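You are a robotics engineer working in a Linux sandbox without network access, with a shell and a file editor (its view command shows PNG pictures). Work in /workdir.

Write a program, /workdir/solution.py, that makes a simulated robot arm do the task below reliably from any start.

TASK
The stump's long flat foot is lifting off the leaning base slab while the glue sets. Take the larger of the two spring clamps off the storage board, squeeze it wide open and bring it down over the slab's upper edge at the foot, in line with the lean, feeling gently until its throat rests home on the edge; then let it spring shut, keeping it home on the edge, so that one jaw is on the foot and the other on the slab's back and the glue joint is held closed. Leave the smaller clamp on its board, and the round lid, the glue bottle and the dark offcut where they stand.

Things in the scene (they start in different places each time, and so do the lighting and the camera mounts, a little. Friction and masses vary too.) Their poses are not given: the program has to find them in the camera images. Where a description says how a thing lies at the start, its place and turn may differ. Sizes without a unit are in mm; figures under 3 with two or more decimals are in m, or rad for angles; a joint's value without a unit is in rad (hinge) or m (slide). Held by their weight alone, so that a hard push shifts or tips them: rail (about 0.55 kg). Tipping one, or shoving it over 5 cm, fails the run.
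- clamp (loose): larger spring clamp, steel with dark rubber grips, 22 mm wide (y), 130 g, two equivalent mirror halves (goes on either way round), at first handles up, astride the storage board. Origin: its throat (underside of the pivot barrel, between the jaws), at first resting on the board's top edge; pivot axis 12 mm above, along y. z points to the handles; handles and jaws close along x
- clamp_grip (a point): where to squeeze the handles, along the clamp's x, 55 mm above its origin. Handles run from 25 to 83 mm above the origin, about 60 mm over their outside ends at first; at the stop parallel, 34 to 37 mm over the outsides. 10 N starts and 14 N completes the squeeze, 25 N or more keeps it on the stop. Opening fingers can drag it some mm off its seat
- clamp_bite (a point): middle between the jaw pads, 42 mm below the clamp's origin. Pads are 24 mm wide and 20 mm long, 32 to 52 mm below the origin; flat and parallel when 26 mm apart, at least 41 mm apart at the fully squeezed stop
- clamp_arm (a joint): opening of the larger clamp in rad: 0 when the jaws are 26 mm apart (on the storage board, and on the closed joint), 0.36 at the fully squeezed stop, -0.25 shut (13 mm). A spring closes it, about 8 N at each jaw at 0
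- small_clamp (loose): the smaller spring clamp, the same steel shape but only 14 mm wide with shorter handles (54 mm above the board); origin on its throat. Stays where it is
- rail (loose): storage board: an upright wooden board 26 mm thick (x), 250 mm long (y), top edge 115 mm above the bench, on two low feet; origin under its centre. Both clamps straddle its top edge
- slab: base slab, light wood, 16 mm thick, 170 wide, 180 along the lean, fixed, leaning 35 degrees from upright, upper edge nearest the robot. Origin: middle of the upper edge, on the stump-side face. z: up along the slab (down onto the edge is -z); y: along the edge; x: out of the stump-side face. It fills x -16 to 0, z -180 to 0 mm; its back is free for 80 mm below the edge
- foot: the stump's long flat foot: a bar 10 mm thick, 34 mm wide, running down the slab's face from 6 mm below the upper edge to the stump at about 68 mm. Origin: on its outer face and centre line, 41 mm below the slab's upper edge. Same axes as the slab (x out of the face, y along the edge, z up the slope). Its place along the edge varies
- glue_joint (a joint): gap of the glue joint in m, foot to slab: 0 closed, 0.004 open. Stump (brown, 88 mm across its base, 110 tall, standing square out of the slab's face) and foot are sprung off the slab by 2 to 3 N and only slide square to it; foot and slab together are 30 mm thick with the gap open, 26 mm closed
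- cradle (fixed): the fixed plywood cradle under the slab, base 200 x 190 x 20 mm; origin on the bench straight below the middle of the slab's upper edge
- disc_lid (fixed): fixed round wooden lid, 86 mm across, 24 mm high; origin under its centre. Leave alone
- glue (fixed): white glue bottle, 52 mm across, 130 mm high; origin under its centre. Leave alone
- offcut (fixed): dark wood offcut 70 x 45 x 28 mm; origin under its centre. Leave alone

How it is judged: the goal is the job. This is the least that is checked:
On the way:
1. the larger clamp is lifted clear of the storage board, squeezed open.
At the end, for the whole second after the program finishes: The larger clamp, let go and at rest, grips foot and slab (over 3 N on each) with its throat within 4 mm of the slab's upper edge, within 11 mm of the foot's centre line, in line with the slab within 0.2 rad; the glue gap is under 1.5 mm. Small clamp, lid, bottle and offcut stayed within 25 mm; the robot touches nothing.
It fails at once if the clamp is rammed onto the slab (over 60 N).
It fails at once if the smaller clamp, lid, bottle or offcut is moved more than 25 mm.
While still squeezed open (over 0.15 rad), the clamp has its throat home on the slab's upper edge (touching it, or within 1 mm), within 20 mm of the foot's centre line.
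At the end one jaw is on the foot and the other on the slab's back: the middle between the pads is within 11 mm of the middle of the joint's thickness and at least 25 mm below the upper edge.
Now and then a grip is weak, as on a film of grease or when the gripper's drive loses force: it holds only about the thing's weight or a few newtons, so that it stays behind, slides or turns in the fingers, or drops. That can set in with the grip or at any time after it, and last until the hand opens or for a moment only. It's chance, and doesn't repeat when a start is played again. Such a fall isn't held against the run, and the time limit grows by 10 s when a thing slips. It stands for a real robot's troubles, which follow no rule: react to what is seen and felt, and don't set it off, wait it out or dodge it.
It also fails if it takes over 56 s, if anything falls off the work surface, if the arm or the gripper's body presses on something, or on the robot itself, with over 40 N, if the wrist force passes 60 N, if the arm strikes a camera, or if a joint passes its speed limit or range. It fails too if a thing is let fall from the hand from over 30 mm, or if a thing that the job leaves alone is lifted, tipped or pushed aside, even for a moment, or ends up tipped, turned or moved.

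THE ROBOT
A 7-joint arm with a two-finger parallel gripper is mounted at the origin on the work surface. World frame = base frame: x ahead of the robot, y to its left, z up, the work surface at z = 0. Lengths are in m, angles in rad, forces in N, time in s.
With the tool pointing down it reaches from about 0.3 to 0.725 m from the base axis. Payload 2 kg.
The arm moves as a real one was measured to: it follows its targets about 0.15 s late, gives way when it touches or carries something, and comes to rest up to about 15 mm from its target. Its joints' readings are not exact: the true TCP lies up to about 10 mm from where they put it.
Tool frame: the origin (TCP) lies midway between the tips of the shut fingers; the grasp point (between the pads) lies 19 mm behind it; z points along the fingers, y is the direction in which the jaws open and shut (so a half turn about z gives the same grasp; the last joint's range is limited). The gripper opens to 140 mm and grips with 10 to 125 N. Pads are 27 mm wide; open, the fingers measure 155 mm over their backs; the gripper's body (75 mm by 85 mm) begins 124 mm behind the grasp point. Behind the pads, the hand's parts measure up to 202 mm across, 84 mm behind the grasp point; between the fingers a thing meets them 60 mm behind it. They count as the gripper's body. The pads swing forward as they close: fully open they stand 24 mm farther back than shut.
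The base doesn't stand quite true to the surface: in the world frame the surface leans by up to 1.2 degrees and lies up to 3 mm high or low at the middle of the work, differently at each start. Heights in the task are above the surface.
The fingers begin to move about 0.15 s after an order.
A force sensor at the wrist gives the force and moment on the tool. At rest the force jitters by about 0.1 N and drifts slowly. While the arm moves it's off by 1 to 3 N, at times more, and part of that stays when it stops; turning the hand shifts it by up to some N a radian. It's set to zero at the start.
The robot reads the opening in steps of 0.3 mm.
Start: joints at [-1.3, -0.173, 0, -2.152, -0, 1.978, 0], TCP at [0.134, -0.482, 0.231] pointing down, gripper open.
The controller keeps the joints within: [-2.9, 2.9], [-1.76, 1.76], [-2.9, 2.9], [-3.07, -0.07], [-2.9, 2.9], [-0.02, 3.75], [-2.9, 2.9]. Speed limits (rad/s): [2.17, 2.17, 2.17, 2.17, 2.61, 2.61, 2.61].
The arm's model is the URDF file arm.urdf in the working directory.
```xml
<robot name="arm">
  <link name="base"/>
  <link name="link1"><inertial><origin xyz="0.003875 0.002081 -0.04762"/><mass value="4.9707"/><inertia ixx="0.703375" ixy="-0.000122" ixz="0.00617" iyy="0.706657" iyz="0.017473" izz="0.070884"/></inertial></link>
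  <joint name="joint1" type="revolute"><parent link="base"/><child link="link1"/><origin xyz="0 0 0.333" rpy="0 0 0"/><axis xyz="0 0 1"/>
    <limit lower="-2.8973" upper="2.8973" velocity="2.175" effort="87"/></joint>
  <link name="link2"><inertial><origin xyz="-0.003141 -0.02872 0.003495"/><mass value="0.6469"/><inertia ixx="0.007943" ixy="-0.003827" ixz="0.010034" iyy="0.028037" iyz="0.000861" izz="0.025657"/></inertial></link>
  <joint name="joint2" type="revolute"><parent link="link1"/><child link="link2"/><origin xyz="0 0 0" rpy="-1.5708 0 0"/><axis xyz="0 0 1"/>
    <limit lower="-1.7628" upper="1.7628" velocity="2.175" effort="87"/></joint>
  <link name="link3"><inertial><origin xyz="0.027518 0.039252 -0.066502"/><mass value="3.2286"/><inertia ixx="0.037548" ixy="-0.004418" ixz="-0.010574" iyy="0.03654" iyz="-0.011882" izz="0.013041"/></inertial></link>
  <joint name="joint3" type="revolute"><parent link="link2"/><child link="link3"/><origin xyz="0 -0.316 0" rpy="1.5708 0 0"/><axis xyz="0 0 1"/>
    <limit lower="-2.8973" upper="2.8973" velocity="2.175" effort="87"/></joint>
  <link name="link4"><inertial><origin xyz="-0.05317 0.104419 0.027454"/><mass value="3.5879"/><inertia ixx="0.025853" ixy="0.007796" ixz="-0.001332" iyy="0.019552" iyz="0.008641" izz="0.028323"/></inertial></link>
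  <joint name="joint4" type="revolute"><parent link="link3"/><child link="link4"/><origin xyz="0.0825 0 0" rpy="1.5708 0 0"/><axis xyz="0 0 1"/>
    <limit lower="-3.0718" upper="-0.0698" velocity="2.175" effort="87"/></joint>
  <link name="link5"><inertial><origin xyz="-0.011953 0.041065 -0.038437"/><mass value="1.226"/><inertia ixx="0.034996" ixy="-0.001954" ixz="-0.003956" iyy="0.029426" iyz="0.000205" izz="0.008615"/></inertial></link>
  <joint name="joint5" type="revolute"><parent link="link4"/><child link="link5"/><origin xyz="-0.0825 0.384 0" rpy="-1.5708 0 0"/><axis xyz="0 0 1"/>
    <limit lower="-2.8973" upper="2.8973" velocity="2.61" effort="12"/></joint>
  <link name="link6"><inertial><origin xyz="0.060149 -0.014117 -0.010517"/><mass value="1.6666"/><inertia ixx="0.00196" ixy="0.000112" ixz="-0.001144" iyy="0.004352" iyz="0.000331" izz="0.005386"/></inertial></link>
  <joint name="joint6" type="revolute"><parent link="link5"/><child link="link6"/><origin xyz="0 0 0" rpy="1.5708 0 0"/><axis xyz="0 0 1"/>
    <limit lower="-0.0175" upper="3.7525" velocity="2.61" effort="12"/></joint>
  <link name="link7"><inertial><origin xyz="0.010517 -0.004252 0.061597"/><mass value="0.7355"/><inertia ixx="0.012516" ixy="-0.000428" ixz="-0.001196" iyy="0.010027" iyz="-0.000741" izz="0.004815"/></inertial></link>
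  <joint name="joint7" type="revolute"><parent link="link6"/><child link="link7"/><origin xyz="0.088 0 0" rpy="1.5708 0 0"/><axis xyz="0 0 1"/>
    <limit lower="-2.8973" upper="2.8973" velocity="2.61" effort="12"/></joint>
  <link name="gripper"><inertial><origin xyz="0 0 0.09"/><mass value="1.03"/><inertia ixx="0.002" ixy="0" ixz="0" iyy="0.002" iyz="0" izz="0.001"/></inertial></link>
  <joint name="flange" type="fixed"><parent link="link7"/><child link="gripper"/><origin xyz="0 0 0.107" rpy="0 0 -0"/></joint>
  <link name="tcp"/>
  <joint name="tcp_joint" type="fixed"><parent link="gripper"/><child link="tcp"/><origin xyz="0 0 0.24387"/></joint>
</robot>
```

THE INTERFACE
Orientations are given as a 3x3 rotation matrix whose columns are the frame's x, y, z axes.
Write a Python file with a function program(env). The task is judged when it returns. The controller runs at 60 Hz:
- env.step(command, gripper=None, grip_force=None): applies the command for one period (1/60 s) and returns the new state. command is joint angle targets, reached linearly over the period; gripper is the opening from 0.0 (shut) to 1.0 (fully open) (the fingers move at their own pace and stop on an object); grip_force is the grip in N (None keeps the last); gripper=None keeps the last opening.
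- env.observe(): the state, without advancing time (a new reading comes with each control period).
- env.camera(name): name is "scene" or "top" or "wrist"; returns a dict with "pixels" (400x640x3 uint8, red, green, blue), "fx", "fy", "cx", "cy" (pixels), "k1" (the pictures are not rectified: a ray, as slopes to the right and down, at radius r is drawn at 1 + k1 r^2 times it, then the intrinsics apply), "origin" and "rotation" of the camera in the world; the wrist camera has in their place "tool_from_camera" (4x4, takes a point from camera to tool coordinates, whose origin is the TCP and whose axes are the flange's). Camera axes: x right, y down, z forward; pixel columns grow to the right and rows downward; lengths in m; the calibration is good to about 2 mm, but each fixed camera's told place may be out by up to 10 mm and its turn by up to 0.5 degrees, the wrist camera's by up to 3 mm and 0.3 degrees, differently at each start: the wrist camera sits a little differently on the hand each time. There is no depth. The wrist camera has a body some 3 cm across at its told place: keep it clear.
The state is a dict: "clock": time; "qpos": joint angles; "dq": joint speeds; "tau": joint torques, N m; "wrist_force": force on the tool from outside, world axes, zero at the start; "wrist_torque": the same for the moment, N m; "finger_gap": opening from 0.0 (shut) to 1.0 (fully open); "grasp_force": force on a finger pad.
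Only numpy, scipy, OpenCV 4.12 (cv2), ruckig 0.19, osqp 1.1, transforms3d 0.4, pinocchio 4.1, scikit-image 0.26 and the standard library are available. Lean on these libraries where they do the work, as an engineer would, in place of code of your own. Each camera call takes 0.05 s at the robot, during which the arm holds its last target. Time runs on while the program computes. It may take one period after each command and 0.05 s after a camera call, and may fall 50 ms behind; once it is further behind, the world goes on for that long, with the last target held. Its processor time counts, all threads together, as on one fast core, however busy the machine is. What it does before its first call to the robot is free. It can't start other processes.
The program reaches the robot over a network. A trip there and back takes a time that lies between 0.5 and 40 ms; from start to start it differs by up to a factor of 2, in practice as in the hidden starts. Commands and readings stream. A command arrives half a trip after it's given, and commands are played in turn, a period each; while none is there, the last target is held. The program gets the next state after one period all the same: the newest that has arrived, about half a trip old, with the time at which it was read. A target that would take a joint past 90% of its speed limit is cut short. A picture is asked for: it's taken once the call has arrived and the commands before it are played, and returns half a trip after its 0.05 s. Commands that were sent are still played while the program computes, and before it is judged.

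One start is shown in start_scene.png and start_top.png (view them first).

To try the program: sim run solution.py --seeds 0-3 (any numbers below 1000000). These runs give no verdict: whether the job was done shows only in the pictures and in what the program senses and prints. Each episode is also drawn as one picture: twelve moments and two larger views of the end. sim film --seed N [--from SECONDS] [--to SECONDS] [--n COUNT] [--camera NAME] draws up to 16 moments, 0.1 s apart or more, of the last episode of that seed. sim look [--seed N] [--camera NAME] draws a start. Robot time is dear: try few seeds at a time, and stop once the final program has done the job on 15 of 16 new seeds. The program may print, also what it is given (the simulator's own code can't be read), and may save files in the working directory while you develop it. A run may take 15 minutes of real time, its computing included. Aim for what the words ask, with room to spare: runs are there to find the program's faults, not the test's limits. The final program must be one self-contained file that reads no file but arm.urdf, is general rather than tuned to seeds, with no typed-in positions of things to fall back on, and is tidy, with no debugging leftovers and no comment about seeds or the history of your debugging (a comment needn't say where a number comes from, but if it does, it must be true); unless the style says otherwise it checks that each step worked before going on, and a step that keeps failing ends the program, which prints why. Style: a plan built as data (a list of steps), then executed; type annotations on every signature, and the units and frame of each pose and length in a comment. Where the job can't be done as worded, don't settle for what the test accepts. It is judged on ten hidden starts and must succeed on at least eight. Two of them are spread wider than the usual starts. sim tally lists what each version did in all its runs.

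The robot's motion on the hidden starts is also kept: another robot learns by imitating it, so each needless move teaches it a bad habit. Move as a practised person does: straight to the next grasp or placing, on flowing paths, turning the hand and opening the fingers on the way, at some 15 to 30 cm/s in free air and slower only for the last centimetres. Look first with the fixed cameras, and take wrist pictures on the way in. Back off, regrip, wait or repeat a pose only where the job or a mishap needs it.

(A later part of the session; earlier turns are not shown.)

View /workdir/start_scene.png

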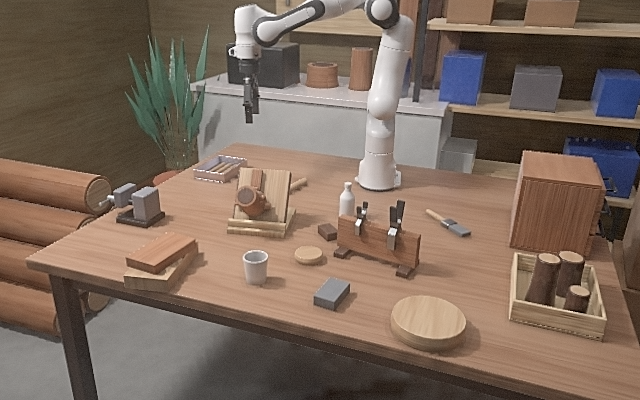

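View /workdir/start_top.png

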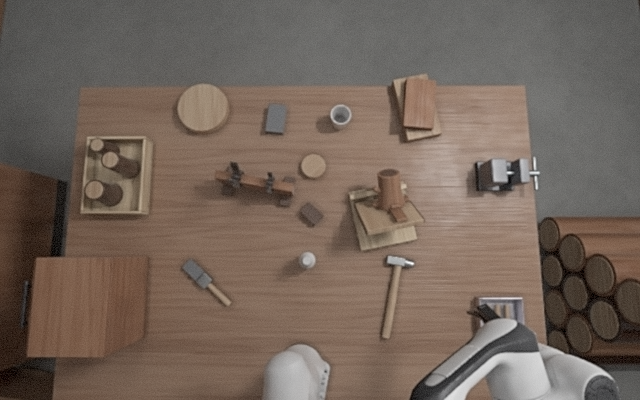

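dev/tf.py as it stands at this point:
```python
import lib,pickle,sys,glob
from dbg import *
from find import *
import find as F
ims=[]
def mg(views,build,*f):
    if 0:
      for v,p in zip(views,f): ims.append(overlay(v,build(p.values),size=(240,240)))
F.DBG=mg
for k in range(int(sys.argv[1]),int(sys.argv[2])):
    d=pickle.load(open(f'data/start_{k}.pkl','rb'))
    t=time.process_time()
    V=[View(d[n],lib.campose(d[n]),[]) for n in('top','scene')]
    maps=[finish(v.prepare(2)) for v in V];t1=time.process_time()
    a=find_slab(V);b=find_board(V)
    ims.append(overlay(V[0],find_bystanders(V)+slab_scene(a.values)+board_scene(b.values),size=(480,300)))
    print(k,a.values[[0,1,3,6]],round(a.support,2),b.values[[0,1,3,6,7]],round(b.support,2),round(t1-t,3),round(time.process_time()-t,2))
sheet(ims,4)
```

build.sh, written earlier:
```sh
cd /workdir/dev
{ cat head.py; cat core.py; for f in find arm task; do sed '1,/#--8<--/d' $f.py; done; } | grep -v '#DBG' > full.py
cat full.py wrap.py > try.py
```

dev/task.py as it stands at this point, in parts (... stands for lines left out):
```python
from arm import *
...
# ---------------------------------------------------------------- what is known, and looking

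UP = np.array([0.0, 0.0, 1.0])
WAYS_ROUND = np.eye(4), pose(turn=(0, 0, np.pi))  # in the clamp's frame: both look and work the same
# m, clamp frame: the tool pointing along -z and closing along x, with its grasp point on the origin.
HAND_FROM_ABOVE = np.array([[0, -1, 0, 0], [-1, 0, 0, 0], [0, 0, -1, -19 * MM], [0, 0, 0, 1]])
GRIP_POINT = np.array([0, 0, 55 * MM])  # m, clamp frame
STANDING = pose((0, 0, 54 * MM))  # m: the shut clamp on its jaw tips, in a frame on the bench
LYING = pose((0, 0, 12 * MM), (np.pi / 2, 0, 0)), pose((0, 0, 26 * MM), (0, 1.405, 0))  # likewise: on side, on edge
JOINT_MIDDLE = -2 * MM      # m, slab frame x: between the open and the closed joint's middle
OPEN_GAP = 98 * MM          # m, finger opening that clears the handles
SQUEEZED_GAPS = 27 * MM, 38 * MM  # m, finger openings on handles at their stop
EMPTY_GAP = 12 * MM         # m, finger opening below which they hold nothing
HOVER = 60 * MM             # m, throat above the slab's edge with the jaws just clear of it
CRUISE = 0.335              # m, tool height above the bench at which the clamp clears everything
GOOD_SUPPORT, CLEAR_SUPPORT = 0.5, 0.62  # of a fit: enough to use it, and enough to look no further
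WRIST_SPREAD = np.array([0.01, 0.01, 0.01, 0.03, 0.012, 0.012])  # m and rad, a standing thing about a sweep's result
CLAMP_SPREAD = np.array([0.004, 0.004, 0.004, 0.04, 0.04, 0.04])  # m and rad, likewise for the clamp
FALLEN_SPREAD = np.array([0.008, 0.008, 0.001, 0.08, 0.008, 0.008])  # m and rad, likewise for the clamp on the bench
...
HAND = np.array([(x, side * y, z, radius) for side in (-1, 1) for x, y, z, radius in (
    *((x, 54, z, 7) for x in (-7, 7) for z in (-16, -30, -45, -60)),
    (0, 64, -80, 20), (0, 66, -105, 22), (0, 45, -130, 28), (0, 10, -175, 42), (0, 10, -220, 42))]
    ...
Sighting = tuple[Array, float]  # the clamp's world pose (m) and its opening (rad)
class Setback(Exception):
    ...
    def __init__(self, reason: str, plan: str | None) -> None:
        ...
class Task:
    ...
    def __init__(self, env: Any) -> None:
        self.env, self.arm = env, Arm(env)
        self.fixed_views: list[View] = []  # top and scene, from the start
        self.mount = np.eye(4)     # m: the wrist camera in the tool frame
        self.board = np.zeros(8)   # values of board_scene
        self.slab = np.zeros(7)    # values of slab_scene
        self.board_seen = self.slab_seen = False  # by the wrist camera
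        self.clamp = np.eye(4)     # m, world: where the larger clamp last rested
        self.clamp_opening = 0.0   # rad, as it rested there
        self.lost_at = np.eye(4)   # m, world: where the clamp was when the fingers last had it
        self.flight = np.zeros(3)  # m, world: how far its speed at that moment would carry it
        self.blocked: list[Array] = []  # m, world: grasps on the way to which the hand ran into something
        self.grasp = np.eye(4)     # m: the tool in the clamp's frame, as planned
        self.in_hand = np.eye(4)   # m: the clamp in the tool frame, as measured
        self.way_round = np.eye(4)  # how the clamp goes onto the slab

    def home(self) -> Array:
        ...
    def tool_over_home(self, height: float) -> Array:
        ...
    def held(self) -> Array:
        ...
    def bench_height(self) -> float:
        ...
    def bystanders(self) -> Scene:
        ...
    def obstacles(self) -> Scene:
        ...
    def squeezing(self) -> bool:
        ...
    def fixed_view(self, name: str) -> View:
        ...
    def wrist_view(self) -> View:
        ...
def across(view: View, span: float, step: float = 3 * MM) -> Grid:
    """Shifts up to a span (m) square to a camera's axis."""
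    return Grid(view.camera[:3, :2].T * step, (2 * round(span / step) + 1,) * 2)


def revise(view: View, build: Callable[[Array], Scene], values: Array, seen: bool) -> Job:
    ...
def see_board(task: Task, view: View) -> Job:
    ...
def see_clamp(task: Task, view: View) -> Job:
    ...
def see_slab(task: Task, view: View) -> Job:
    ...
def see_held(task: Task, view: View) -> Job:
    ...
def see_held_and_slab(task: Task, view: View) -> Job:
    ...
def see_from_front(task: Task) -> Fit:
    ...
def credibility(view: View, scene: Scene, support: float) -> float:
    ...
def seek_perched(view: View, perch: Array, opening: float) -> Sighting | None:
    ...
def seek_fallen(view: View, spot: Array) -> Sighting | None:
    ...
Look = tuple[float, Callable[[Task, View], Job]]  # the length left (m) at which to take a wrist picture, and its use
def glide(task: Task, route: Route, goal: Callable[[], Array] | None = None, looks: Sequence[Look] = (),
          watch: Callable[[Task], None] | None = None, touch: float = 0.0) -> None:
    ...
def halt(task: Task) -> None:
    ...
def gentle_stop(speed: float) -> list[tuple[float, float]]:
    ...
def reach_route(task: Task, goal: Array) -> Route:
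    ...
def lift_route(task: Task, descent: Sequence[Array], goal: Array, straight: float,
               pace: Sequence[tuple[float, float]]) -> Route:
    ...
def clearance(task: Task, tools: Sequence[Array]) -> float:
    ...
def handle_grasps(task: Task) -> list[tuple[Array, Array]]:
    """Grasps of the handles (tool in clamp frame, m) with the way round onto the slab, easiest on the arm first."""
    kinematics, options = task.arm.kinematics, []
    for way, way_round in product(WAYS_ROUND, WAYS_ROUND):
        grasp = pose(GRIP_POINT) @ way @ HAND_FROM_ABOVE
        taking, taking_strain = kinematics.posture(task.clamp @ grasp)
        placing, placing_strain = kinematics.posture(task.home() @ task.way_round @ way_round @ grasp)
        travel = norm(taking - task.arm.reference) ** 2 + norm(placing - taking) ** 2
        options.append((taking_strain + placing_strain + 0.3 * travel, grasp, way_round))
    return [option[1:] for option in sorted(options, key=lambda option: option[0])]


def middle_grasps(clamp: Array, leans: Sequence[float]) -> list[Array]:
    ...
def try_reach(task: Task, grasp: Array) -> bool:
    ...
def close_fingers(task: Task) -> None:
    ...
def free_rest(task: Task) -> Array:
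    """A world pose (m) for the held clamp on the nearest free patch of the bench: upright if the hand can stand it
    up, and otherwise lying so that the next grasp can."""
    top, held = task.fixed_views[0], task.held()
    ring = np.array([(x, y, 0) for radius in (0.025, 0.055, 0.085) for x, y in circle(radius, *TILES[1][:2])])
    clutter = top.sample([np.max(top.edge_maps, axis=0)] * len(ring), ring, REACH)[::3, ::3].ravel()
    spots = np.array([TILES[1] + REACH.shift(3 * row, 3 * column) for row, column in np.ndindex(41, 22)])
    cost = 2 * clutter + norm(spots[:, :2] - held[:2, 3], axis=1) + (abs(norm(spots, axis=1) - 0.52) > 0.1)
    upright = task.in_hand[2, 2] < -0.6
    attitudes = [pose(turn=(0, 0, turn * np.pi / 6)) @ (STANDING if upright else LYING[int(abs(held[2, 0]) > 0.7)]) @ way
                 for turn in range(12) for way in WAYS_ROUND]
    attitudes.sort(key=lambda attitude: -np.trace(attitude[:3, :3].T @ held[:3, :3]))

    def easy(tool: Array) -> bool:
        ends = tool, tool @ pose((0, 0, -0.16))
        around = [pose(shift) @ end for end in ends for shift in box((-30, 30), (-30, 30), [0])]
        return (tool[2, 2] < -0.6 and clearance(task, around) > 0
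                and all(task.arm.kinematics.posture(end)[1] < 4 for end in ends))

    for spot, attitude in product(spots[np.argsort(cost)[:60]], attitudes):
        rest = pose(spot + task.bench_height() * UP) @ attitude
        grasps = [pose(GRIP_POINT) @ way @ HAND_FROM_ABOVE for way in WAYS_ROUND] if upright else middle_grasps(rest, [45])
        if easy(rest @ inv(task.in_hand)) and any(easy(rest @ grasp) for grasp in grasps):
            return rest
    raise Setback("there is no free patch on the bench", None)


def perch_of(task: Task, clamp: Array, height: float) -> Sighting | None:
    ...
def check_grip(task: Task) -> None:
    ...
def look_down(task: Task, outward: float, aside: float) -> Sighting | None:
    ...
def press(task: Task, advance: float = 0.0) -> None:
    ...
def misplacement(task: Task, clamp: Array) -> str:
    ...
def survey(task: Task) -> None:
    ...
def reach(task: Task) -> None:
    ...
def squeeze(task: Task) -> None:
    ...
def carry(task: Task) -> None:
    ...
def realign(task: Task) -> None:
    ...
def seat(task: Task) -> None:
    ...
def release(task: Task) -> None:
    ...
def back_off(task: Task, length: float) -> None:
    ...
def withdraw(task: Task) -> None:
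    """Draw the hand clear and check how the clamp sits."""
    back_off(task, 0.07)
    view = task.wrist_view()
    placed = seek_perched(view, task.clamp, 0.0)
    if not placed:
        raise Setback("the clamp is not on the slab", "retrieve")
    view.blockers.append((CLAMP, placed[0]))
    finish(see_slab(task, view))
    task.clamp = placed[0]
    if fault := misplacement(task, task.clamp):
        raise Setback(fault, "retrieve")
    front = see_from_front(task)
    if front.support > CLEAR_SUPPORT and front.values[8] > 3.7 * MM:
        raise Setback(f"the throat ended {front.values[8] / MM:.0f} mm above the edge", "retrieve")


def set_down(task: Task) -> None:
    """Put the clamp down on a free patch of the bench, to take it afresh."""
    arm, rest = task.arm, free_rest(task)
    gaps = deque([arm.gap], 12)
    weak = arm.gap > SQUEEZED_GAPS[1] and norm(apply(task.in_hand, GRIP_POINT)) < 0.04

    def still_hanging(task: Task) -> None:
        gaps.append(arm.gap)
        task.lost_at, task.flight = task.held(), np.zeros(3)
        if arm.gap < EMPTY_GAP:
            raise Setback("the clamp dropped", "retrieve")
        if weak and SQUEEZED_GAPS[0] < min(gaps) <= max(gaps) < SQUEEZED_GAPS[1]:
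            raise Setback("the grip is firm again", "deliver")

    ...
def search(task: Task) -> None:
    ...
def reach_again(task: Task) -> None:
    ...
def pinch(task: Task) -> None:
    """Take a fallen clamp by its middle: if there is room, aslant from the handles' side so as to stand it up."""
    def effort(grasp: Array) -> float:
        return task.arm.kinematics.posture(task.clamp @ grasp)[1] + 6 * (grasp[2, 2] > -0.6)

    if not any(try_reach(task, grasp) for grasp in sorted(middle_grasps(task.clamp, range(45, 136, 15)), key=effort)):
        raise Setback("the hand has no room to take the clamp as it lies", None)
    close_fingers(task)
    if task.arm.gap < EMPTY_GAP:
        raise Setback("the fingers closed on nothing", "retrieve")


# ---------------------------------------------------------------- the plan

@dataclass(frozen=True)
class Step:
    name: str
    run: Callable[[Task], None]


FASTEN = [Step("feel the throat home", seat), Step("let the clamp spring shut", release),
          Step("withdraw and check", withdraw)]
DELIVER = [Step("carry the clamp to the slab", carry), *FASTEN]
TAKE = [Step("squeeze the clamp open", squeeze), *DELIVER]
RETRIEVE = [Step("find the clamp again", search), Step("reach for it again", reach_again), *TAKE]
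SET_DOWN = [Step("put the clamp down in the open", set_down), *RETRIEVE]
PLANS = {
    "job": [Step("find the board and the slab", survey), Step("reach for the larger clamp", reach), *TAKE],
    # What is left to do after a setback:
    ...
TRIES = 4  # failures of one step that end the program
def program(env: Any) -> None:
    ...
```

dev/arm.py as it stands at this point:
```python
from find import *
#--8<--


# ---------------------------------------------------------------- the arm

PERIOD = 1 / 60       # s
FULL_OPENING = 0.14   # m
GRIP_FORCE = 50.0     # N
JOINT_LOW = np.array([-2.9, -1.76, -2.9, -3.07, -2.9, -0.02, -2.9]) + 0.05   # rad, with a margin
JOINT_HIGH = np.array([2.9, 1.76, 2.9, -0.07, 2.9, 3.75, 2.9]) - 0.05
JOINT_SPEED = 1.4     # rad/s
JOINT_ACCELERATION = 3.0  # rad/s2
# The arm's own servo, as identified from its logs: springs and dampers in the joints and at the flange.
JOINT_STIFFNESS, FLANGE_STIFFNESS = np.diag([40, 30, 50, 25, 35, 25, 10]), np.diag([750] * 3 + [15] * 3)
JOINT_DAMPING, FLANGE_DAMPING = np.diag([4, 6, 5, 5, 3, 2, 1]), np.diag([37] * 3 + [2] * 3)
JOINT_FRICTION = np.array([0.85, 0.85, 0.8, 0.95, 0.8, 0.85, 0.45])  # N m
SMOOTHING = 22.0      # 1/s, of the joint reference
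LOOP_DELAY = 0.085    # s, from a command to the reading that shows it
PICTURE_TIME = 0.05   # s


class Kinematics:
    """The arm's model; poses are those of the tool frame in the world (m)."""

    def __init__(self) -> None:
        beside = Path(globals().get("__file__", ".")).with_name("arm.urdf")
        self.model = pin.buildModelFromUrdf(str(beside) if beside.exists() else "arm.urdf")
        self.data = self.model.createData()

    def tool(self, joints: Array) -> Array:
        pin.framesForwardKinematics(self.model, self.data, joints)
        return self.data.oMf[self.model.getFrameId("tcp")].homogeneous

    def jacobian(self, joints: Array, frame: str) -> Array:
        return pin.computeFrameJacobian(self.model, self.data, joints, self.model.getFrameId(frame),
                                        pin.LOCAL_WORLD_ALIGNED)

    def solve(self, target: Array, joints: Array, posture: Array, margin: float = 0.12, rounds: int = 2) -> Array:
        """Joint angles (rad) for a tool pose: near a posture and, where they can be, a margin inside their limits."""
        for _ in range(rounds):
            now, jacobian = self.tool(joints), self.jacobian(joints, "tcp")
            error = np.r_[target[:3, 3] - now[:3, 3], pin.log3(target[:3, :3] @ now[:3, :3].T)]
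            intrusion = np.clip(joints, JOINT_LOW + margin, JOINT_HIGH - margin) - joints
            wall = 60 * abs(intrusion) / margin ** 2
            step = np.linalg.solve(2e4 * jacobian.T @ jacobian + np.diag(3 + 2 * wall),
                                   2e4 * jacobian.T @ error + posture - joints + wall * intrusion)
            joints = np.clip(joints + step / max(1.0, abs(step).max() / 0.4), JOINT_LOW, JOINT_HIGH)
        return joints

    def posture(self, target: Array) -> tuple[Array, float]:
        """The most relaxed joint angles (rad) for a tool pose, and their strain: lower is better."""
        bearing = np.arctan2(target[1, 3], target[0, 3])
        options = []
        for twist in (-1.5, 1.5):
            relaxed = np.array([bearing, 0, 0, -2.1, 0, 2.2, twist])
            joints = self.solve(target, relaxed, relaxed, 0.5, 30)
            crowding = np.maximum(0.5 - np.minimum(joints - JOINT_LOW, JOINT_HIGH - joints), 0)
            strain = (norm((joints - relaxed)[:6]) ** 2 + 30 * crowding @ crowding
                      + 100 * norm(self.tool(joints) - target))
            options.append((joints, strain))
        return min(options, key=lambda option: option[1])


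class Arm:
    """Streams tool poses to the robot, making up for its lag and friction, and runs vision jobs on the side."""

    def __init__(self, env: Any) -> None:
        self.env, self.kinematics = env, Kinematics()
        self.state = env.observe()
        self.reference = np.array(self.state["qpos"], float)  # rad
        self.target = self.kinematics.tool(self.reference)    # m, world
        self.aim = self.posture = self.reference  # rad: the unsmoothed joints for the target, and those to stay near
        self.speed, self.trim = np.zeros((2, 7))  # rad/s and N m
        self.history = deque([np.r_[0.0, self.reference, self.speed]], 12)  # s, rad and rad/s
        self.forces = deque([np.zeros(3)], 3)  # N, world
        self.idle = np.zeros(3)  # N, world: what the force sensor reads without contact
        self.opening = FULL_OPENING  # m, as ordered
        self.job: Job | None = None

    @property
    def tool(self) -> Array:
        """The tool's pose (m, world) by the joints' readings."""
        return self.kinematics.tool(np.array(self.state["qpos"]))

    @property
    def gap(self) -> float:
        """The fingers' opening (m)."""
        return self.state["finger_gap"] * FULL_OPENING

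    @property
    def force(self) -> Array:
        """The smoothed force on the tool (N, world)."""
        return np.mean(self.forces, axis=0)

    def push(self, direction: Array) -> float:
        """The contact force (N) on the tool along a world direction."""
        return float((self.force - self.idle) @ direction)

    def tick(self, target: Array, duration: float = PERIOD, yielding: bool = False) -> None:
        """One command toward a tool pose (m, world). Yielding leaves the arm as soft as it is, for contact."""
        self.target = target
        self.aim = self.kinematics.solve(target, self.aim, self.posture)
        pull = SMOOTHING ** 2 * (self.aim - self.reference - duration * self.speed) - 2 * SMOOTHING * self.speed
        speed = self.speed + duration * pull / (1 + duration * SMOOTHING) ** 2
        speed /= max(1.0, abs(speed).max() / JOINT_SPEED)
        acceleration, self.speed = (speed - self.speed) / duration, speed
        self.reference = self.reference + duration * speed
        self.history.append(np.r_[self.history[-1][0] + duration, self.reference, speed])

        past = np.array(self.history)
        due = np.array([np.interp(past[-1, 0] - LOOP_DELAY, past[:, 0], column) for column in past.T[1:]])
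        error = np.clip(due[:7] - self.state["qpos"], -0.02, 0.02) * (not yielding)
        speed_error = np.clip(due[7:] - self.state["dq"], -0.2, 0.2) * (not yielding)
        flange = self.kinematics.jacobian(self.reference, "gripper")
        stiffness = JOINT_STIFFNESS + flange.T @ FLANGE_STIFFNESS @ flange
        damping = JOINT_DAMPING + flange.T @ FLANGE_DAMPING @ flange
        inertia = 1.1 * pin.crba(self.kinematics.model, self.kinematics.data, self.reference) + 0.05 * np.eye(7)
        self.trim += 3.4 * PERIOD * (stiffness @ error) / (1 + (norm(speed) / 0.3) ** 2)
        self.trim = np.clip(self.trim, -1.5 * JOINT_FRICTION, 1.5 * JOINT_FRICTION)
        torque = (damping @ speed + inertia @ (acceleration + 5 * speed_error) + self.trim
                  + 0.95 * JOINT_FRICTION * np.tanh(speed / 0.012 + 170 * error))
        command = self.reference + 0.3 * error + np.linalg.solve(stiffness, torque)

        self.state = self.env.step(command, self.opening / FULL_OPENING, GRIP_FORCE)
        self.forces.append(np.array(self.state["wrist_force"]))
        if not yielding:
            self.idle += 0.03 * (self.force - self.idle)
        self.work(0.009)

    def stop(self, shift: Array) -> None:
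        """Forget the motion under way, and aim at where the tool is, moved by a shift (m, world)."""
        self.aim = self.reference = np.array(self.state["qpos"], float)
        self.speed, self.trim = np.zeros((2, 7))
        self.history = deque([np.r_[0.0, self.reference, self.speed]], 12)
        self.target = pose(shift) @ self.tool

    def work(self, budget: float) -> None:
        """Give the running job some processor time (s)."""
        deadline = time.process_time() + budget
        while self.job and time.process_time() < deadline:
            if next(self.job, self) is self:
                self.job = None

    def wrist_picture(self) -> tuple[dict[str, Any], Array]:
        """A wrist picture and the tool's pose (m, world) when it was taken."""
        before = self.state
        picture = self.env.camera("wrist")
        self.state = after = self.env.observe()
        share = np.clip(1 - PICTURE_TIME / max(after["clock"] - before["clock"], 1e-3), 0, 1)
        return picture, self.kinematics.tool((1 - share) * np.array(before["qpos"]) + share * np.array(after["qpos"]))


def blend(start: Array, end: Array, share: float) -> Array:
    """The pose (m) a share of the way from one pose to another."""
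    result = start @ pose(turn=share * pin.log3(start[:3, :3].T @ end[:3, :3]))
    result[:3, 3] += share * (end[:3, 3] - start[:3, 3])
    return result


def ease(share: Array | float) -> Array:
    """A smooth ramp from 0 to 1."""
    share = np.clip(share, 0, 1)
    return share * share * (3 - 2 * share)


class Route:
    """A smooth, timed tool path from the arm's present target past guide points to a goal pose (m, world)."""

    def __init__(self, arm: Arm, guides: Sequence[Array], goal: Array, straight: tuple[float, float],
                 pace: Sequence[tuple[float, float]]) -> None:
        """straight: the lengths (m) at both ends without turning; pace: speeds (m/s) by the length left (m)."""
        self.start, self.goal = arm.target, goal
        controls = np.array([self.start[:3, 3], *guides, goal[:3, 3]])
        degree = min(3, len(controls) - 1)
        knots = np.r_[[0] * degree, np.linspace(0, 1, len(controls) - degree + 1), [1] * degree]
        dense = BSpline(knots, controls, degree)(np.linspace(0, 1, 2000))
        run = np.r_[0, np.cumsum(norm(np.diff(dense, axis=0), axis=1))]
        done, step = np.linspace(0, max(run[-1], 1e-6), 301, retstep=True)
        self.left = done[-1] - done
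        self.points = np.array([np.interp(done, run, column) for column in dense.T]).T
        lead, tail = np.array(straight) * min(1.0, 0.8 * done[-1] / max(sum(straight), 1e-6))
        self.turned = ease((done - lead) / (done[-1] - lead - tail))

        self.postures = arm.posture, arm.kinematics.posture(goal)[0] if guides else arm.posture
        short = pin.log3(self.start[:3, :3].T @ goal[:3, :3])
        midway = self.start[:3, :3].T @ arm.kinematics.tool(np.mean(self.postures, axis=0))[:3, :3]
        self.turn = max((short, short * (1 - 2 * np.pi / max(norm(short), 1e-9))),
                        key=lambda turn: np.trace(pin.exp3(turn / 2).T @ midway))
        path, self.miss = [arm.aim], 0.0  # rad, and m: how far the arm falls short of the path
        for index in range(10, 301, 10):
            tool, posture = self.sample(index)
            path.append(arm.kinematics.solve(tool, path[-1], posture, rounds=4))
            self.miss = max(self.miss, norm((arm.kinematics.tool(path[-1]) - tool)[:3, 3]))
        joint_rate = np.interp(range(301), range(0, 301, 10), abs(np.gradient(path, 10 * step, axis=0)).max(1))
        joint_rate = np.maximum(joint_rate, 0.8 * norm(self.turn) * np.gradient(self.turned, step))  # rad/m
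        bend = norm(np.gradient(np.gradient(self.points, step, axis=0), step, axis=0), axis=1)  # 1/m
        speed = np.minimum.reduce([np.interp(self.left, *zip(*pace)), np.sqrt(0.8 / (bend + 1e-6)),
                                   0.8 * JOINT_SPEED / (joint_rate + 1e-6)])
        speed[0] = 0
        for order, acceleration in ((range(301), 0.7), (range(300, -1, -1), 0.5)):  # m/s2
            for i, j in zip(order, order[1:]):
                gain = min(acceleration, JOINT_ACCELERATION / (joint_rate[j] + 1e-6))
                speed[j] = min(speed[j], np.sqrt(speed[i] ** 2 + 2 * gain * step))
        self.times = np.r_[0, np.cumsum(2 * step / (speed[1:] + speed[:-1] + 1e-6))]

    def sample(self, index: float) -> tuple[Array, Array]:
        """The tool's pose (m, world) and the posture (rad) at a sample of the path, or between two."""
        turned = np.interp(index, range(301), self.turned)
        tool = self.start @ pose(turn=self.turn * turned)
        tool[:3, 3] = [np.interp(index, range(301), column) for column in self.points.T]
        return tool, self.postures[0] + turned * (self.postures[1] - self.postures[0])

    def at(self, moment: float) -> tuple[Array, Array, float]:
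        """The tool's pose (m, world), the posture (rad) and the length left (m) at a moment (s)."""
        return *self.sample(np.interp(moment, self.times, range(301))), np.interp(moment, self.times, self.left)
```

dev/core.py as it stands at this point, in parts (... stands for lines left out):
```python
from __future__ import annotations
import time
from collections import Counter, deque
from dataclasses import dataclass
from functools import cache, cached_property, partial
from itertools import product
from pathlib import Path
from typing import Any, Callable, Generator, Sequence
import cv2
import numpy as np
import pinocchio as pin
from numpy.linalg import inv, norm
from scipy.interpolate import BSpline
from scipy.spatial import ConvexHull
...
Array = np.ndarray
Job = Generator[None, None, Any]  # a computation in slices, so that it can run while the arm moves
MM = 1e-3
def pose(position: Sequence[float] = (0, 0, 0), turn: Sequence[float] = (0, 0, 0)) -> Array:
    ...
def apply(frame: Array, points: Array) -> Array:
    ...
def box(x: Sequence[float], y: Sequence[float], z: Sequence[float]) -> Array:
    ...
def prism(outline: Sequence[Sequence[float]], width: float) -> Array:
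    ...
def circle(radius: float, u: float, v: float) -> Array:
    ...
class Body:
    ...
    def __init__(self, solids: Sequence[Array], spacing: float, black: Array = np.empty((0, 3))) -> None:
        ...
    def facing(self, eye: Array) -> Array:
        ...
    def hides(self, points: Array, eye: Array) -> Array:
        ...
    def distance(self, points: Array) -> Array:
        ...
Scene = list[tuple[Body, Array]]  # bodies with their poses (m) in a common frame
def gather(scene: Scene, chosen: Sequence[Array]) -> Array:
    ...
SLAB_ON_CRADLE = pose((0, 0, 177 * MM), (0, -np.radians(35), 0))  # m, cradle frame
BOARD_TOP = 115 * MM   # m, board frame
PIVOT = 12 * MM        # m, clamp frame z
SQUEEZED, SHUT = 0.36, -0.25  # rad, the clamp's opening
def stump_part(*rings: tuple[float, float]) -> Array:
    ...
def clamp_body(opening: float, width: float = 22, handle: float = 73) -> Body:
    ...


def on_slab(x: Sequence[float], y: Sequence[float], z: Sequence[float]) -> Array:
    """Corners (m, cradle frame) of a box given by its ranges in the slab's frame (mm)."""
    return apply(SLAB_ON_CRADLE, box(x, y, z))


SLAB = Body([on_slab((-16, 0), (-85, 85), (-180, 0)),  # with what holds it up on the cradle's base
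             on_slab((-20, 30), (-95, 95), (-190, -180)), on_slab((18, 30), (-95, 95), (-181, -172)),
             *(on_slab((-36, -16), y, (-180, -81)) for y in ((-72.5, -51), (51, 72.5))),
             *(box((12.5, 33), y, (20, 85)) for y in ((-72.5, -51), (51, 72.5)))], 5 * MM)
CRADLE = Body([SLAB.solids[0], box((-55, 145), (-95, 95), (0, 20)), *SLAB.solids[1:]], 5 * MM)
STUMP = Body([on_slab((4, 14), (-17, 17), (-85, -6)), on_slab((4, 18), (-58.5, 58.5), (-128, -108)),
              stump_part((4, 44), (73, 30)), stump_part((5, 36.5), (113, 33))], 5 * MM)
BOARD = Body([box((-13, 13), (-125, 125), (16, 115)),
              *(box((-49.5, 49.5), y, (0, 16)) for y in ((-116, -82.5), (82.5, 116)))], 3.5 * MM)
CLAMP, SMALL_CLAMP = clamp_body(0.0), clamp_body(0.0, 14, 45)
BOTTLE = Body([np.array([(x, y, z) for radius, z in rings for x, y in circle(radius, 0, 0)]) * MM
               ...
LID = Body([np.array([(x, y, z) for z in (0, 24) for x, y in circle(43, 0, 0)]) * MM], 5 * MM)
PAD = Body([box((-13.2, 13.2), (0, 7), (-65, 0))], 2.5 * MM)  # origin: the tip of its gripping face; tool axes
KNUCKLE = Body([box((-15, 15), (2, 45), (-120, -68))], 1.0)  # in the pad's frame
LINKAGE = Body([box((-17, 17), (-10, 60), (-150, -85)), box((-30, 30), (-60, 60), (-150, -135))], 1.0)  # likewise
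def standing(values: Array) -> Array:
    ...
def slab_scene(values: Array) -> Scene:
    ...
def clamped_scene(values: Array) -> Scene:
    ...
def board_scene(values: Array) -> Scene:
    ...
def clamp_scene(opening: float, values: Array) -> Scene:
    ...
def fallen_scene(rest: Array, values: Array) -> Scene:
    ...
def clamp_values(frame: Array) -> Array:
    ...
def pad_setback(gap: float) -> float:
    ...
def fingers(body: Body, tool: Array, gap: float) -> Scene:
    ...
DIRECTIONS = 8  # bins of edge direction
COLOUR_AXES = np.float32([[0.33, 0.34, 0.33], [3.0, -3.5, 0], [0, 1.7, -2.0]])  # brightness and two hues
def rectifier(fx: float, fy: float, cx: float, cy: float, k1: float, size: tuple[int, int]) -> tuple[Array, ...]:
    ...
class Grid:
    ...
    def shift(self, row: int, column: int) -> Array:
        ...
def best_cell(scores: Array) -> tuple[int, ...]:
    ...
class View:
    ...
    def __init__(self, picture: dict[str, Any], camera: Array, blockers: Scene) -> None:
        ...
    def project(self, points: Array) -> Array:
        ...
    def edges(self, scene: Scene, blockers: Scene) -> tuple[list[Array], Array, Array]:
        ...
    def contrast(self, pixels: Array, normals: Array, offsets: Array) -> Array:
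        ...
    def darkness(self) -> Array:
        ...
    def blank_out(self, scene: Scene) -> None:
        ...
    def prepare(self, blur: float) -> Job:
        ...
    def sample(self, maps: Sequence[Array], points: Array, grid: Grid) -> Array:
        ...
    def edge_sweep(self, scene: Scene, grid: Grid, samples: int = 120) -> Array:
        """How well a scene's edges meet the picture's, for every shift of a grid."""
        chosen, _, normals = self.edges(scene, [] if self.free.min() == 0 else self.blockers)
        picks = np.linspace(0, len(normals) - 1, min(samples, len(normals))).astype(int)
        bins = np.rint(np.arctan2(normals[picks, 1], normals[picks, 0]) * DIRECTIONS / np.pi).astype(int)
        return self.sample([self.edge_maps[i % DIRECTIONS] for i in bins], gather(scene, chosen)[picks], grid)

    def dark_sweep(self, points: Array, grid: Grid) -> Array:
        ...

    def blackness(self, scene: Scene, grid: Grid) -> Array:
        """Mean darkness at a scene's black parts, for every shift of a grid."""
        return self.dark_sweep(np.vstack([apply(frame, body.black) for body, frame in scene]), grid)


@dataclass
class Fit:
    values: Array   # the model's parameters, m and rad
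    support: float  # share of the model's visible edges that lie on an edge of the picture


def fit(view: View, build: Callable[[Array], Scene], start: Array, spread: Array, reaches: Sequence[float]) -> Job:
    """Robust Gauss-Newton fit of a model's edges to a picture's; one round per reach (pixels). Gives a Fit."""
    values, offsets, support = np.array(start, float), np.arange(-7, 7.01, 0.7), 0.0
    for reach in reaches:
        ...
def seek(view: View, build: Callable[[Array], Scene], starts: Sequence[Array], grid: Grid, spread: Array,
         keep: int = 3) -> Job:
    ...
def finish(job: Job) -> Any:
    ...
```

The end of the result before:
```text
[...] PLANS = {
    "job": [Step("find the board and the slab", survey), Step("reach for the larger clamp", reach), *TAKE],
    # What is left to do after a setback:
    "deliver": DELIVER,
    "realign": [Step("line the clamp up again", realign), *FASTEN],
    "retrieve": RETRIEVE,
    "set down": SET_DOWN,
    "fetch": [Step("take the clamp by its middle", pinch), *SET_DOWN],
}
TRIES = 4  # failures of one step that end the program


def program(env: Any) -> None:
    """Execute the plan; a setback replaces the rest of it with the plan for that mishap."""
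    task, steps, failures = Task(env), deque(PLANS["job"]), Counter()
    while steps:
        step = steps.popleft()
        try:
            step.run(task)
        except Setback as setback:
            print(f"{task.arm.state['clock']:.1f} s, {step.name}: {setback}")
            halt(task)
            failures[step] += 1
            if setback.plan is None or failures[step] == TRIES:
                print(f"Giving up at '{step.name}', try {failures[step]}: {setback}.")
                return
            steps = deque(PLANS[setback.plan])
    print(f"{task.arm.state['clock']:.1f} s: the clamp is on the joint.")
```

```bash
cd /workdir/dev; export OMP_NUM_THREADS=1 OPENBLAS_NUM_THREADS=1; python - <<'E'
def rep(a,b):
    global s
    assert s.count(a)>=1,a
    s=s.replace(a,b)
s=open('task.py').read()
rep('''    attitudes = [pose(turn=(0, 0, turn * np.pi / 6)) @ (STANDING if upright else LYING[int(abs(held[2, 0]) > 0.7)]) @ way
                 for turn in range(12) for way in WAYS_ROUND]
''','''    resting = STANDING if upright else LYING[int(abs(held[2, 0]) > 0.7)]
    attitudes = [pose(turn=(0, 0, turn * np.pi / 6)) @ resting @ way for turn in range(12) for way in WAYS_ROUND]
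''')
rep('''        grasps = [pose(GRIP_POINT) @ way @ HAND_FROM_ABOVE for way in WAYS_ROUND] if upright else middle_grasps(rest, [45])
''','''        grasps = HANDLE_GRASPS if upright else middle_grasps(rest, [45])
''')
rep('''    for way, way_round in product(WAYS_ROUND, WAYS_ROUND):
        grasp = pose(GRIP_POINT) @ way @ HAND_FROM_ABOVE
''','''    for grasp, way_round in product(HANDLE_GRASPS, WAYS_ROUND):
''')
rep("STANDING = pose","HANDLE_GRASPS = [pose(GRIP_POINT) @ way @ HAND_FROM_ABOVE for way in WAYS_ROUND]  # m: the tool in the clamp's frame\nSTANDING = pose")
rep('''    def easy(tool: Array) -> bool:
''','''    def easy(tool: Array) -> bool:
        """Whether the hand gets to a world pose (m) from above, with room and without strain."""
''')
rep('''    def effort(grasp: Array) -> float:
''','''    def effort(grasp: Array) -> float:
        """The arm's strain at a grasp (tool in clamp frame, m), and a penalty if it cannot stand the clamp up."""
''')
rep('''    def still_hanging(task: Task) -> None:
''','''    def still_hanging(task: Task) -> None:
        """Break off if the clamp drops, or if a weak grip has it squeezed open again."""
''')
rep('''    if front.support > CLEAR_SUPPORT and front.values[8] > 3.7 * MM:
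        raise Setback(f"the throat ended {front.values[8] / MM:.0f} mm above the edge", "retrieve")
''','''    if front.support < CLEAR_SUPPORT:
        print("The scene camera has no clear sight of the clamp; only the wrist camera confirms its place.")
        return
    beside, above, lean = front.values[7:]  # m, m and rad, slab frame
    if above > 3.7 * MM:
        raise Setback(f"the throat ended {above / MM:.0f} mm above the edge", "retrieve")
    print(f"Throat {above / MM:.1f} mm above the edge and {abs(beside) / MM:.1f} mm beside the foot's line,"
          f" lean {abs(lean):.2f} rad.")
''')
rep('''class Step:
    name''','''class Step:
    """One step of a plan; run raises a Setback if its own check fails."""
    name''')
rep('''        self.way_round = np.eye(4)  # how the clamp goes onto the slab''','''        self.way_round = np.eye(4)  # slab frame: which of WAYS_ROUND the clamp goes on''')
rep('''    """Shifts up to a span (m) square to a camera's axis."""''','''    """Shifts in steps (m) up to a span (m), square to a camera's axis."""''')
open('task.py','w').write(s)
s=open('arm.py').read()
rep("# The arm's own servo, as identified from its logs: springs and dampers in the joints and at the flange.","# A model of the arm's own servo: springs and dampers in the joints and at the flange (N, m, rad and s).")
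rep('''    def tool(self, joints: Array) -> Array:
''','''    def tool(self, joints: Array) -> Array:
        """The tool's pose (m, world) at joint angles (rad)."""
''')
rep('''    def jacobian(self, joints: Array, frame: str) -> Array:
''','''    def jacobian(self, joints: Array, frame: str) -> Array:
        """A link's speed (m/s and rad/s, world axes) per joint speed, at joint angles (rad)."""
''')
rep('''"""One command toward a tool pose (m, world). Yielding leaves the arm as soft as it is, for contact."""''','''"""One command, standing for a duration (s), toward a tool pose (m, world).
        Yielding leaves the arm as soft as it is, for contact."""''')
rep("JOINT_HIGH = np.array([2.9, 1.76, 2.9, -0.07, 2.9, 3.75, 2.9]) - 0.05","JOINT_HIGH = np.array([2.9, 1.76, 2.9, -0.07, 2.9, 3.75, 2.9]) - 0.05       # rad, with a margin")
open('arm.py','w').write(s)
s=open('core.py').read()
rep('''        chosen, _, normals = self.edges(scene, [] if self.free.min() == 0 else self.blockers)''','''        blanked = self.free.min() == 0  # then the maps leave the blockers out, wherever the scene is shifted
        chosen, _, normals = self.edges(scene, [] if blanked else self.blockers)''')
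rep('''class Fit:
''','''class Fit:
    """A model fitted to a picture."""
''')
rep("SLAB = Body([","# Solids in mm: slab, cradle and stump in the cradle's frame, the other things in their own.\nSLAB = Body([")
open('core.py','w').write(s)
E
sh build.sh; cp full.py ../solution.py; cd ..; awk 'length>120{print FNR": "length}' solution.py; python - <<'E'
import ast,re
src=open('/workdir/solution.py').read();t=ast.parse(src)
names=[n.id for n in ast.walk(t) if isinstance(n,ast.Name) and isinstance(n.ctx,ast.Load)]+[n.attr for n in ast.walk(t) if isinstance(n,ast.Attribute) and isinstance(n.ctx,ast.Load)]
for n in ast.walk(t):
    if isinstance(n,ast.FunctionDef):
        if n.returns is None or any(a.annotation is None and a.arg!='self' for a in n.args.args): print('unannotated',n.name)
        if n.name not in names and n.name not in('program','__init__'): print('unused',n.name)
    if isinstance(n,ast.alias) and (n.asname or n.name) not in names: print('unused import',n.name)
    if isinstance(n,ast.Name) and isinstance(n.ctx,ast.Store) and n.id not in names: print('unused var',n.id,n.lineno)
print(len(src.split('\n')),re.findall(r'(?i).*(?:seed|dbg|debug).*',src))
E
cd dev; python tf.py 0 16 | cut -c1-120; cd ..; sim run solution.py --seeds 100-103
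```

```text
unused import annotations
unused var _ 502
unused var _ 987
unused var _ 1070
unused var _ 1244
unused var _ 1258
unused var _ 1264
unused var _ 1324
unused var _ 389
unused var _ 410
unused var _ 566
unused var _ 189
unused var _ 304
unused var _ 350
unused var _ 823
unused var _ 969
1410 []
seed 100: ran (14.0 s, 0.74 s of it while the program computed)
  peaks (forces smoothed over 0.04 s; joint_speed as a share of its limit): {'wrist_N': 7.96, 'joint_speed': 0.32}
  printed:
    Throat -0.2 mm above the edge and 4.8 mm beside the foot's line, lean 0.05 rad.
    12.4 s: the clamp is on the joint.
seed 101: ran (15.53 s, 0.78 s of it while the program computed)
  peaks (forces smoothed over 0.04 s; joint_speed as a share of its limit): {'wrist_N': 11.29, 'joint_speed': 0.4}
  printed:
    Throat 2.1 mm above the edge and 2.2 mm beside the foot's line, lean 0.06 rad.
    13.9 s: the clamp is on the joint.
seed 102: ran (13.71 s, 0.77 s of it while the program computed)
  peaks (forces smoothed over 0.04 s; joint_speed as a share of its limit): {'wrist_N': 11.92, 'joint_speed': 0.37}
  printed:
    Throat 1.7 mm above the edge and 2.9 mm beside the foot's line, lean 0.03 rad.
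    12.1 s: the clamp is on the joint.
seed 103: ran (24.32 s, 1.02 s of it while the program computed)
  peaks (forces smoothed over 0.04 s; joint_speed as a share of its limit): {'wrist_N': 9.76, 'joint_speed': 0.6}
  printed:
    14.4 s, withdraw and check: the throat is 10 mm above the edge, -3 mm beside the foot's line, and the clamp leans 0.27 rad
    Throat 1.4 mm above the edge and 0.3 mm beside the foot's line, lean 0.02 rad.
    22.8 s: the clamp is on the joint.
seed 100 drawn, picture: /workdir/pics/film_52_100.png
seed 101 drawn, picture: /workdir/pics/film_52_101.png
seed 102 drawn, picture: /workdir/pics/film_52_102.png
seed 103 drawn, picture: /workdir/pics/film_52_103.png
4 run
Traceback (most recent call last):
  File "/workdir/dev/tf.py", line 16, in <module>
    ims.append(overlay(V[0],find_bystanders(V)+slab_scene(a.values)+board_scene(b.values),size=(480,300)))
                            ^^^^^^^^^^^^^^^
NameError: name 'find_bystanders' is not defined. Did you mean: 'find_standing'?
```

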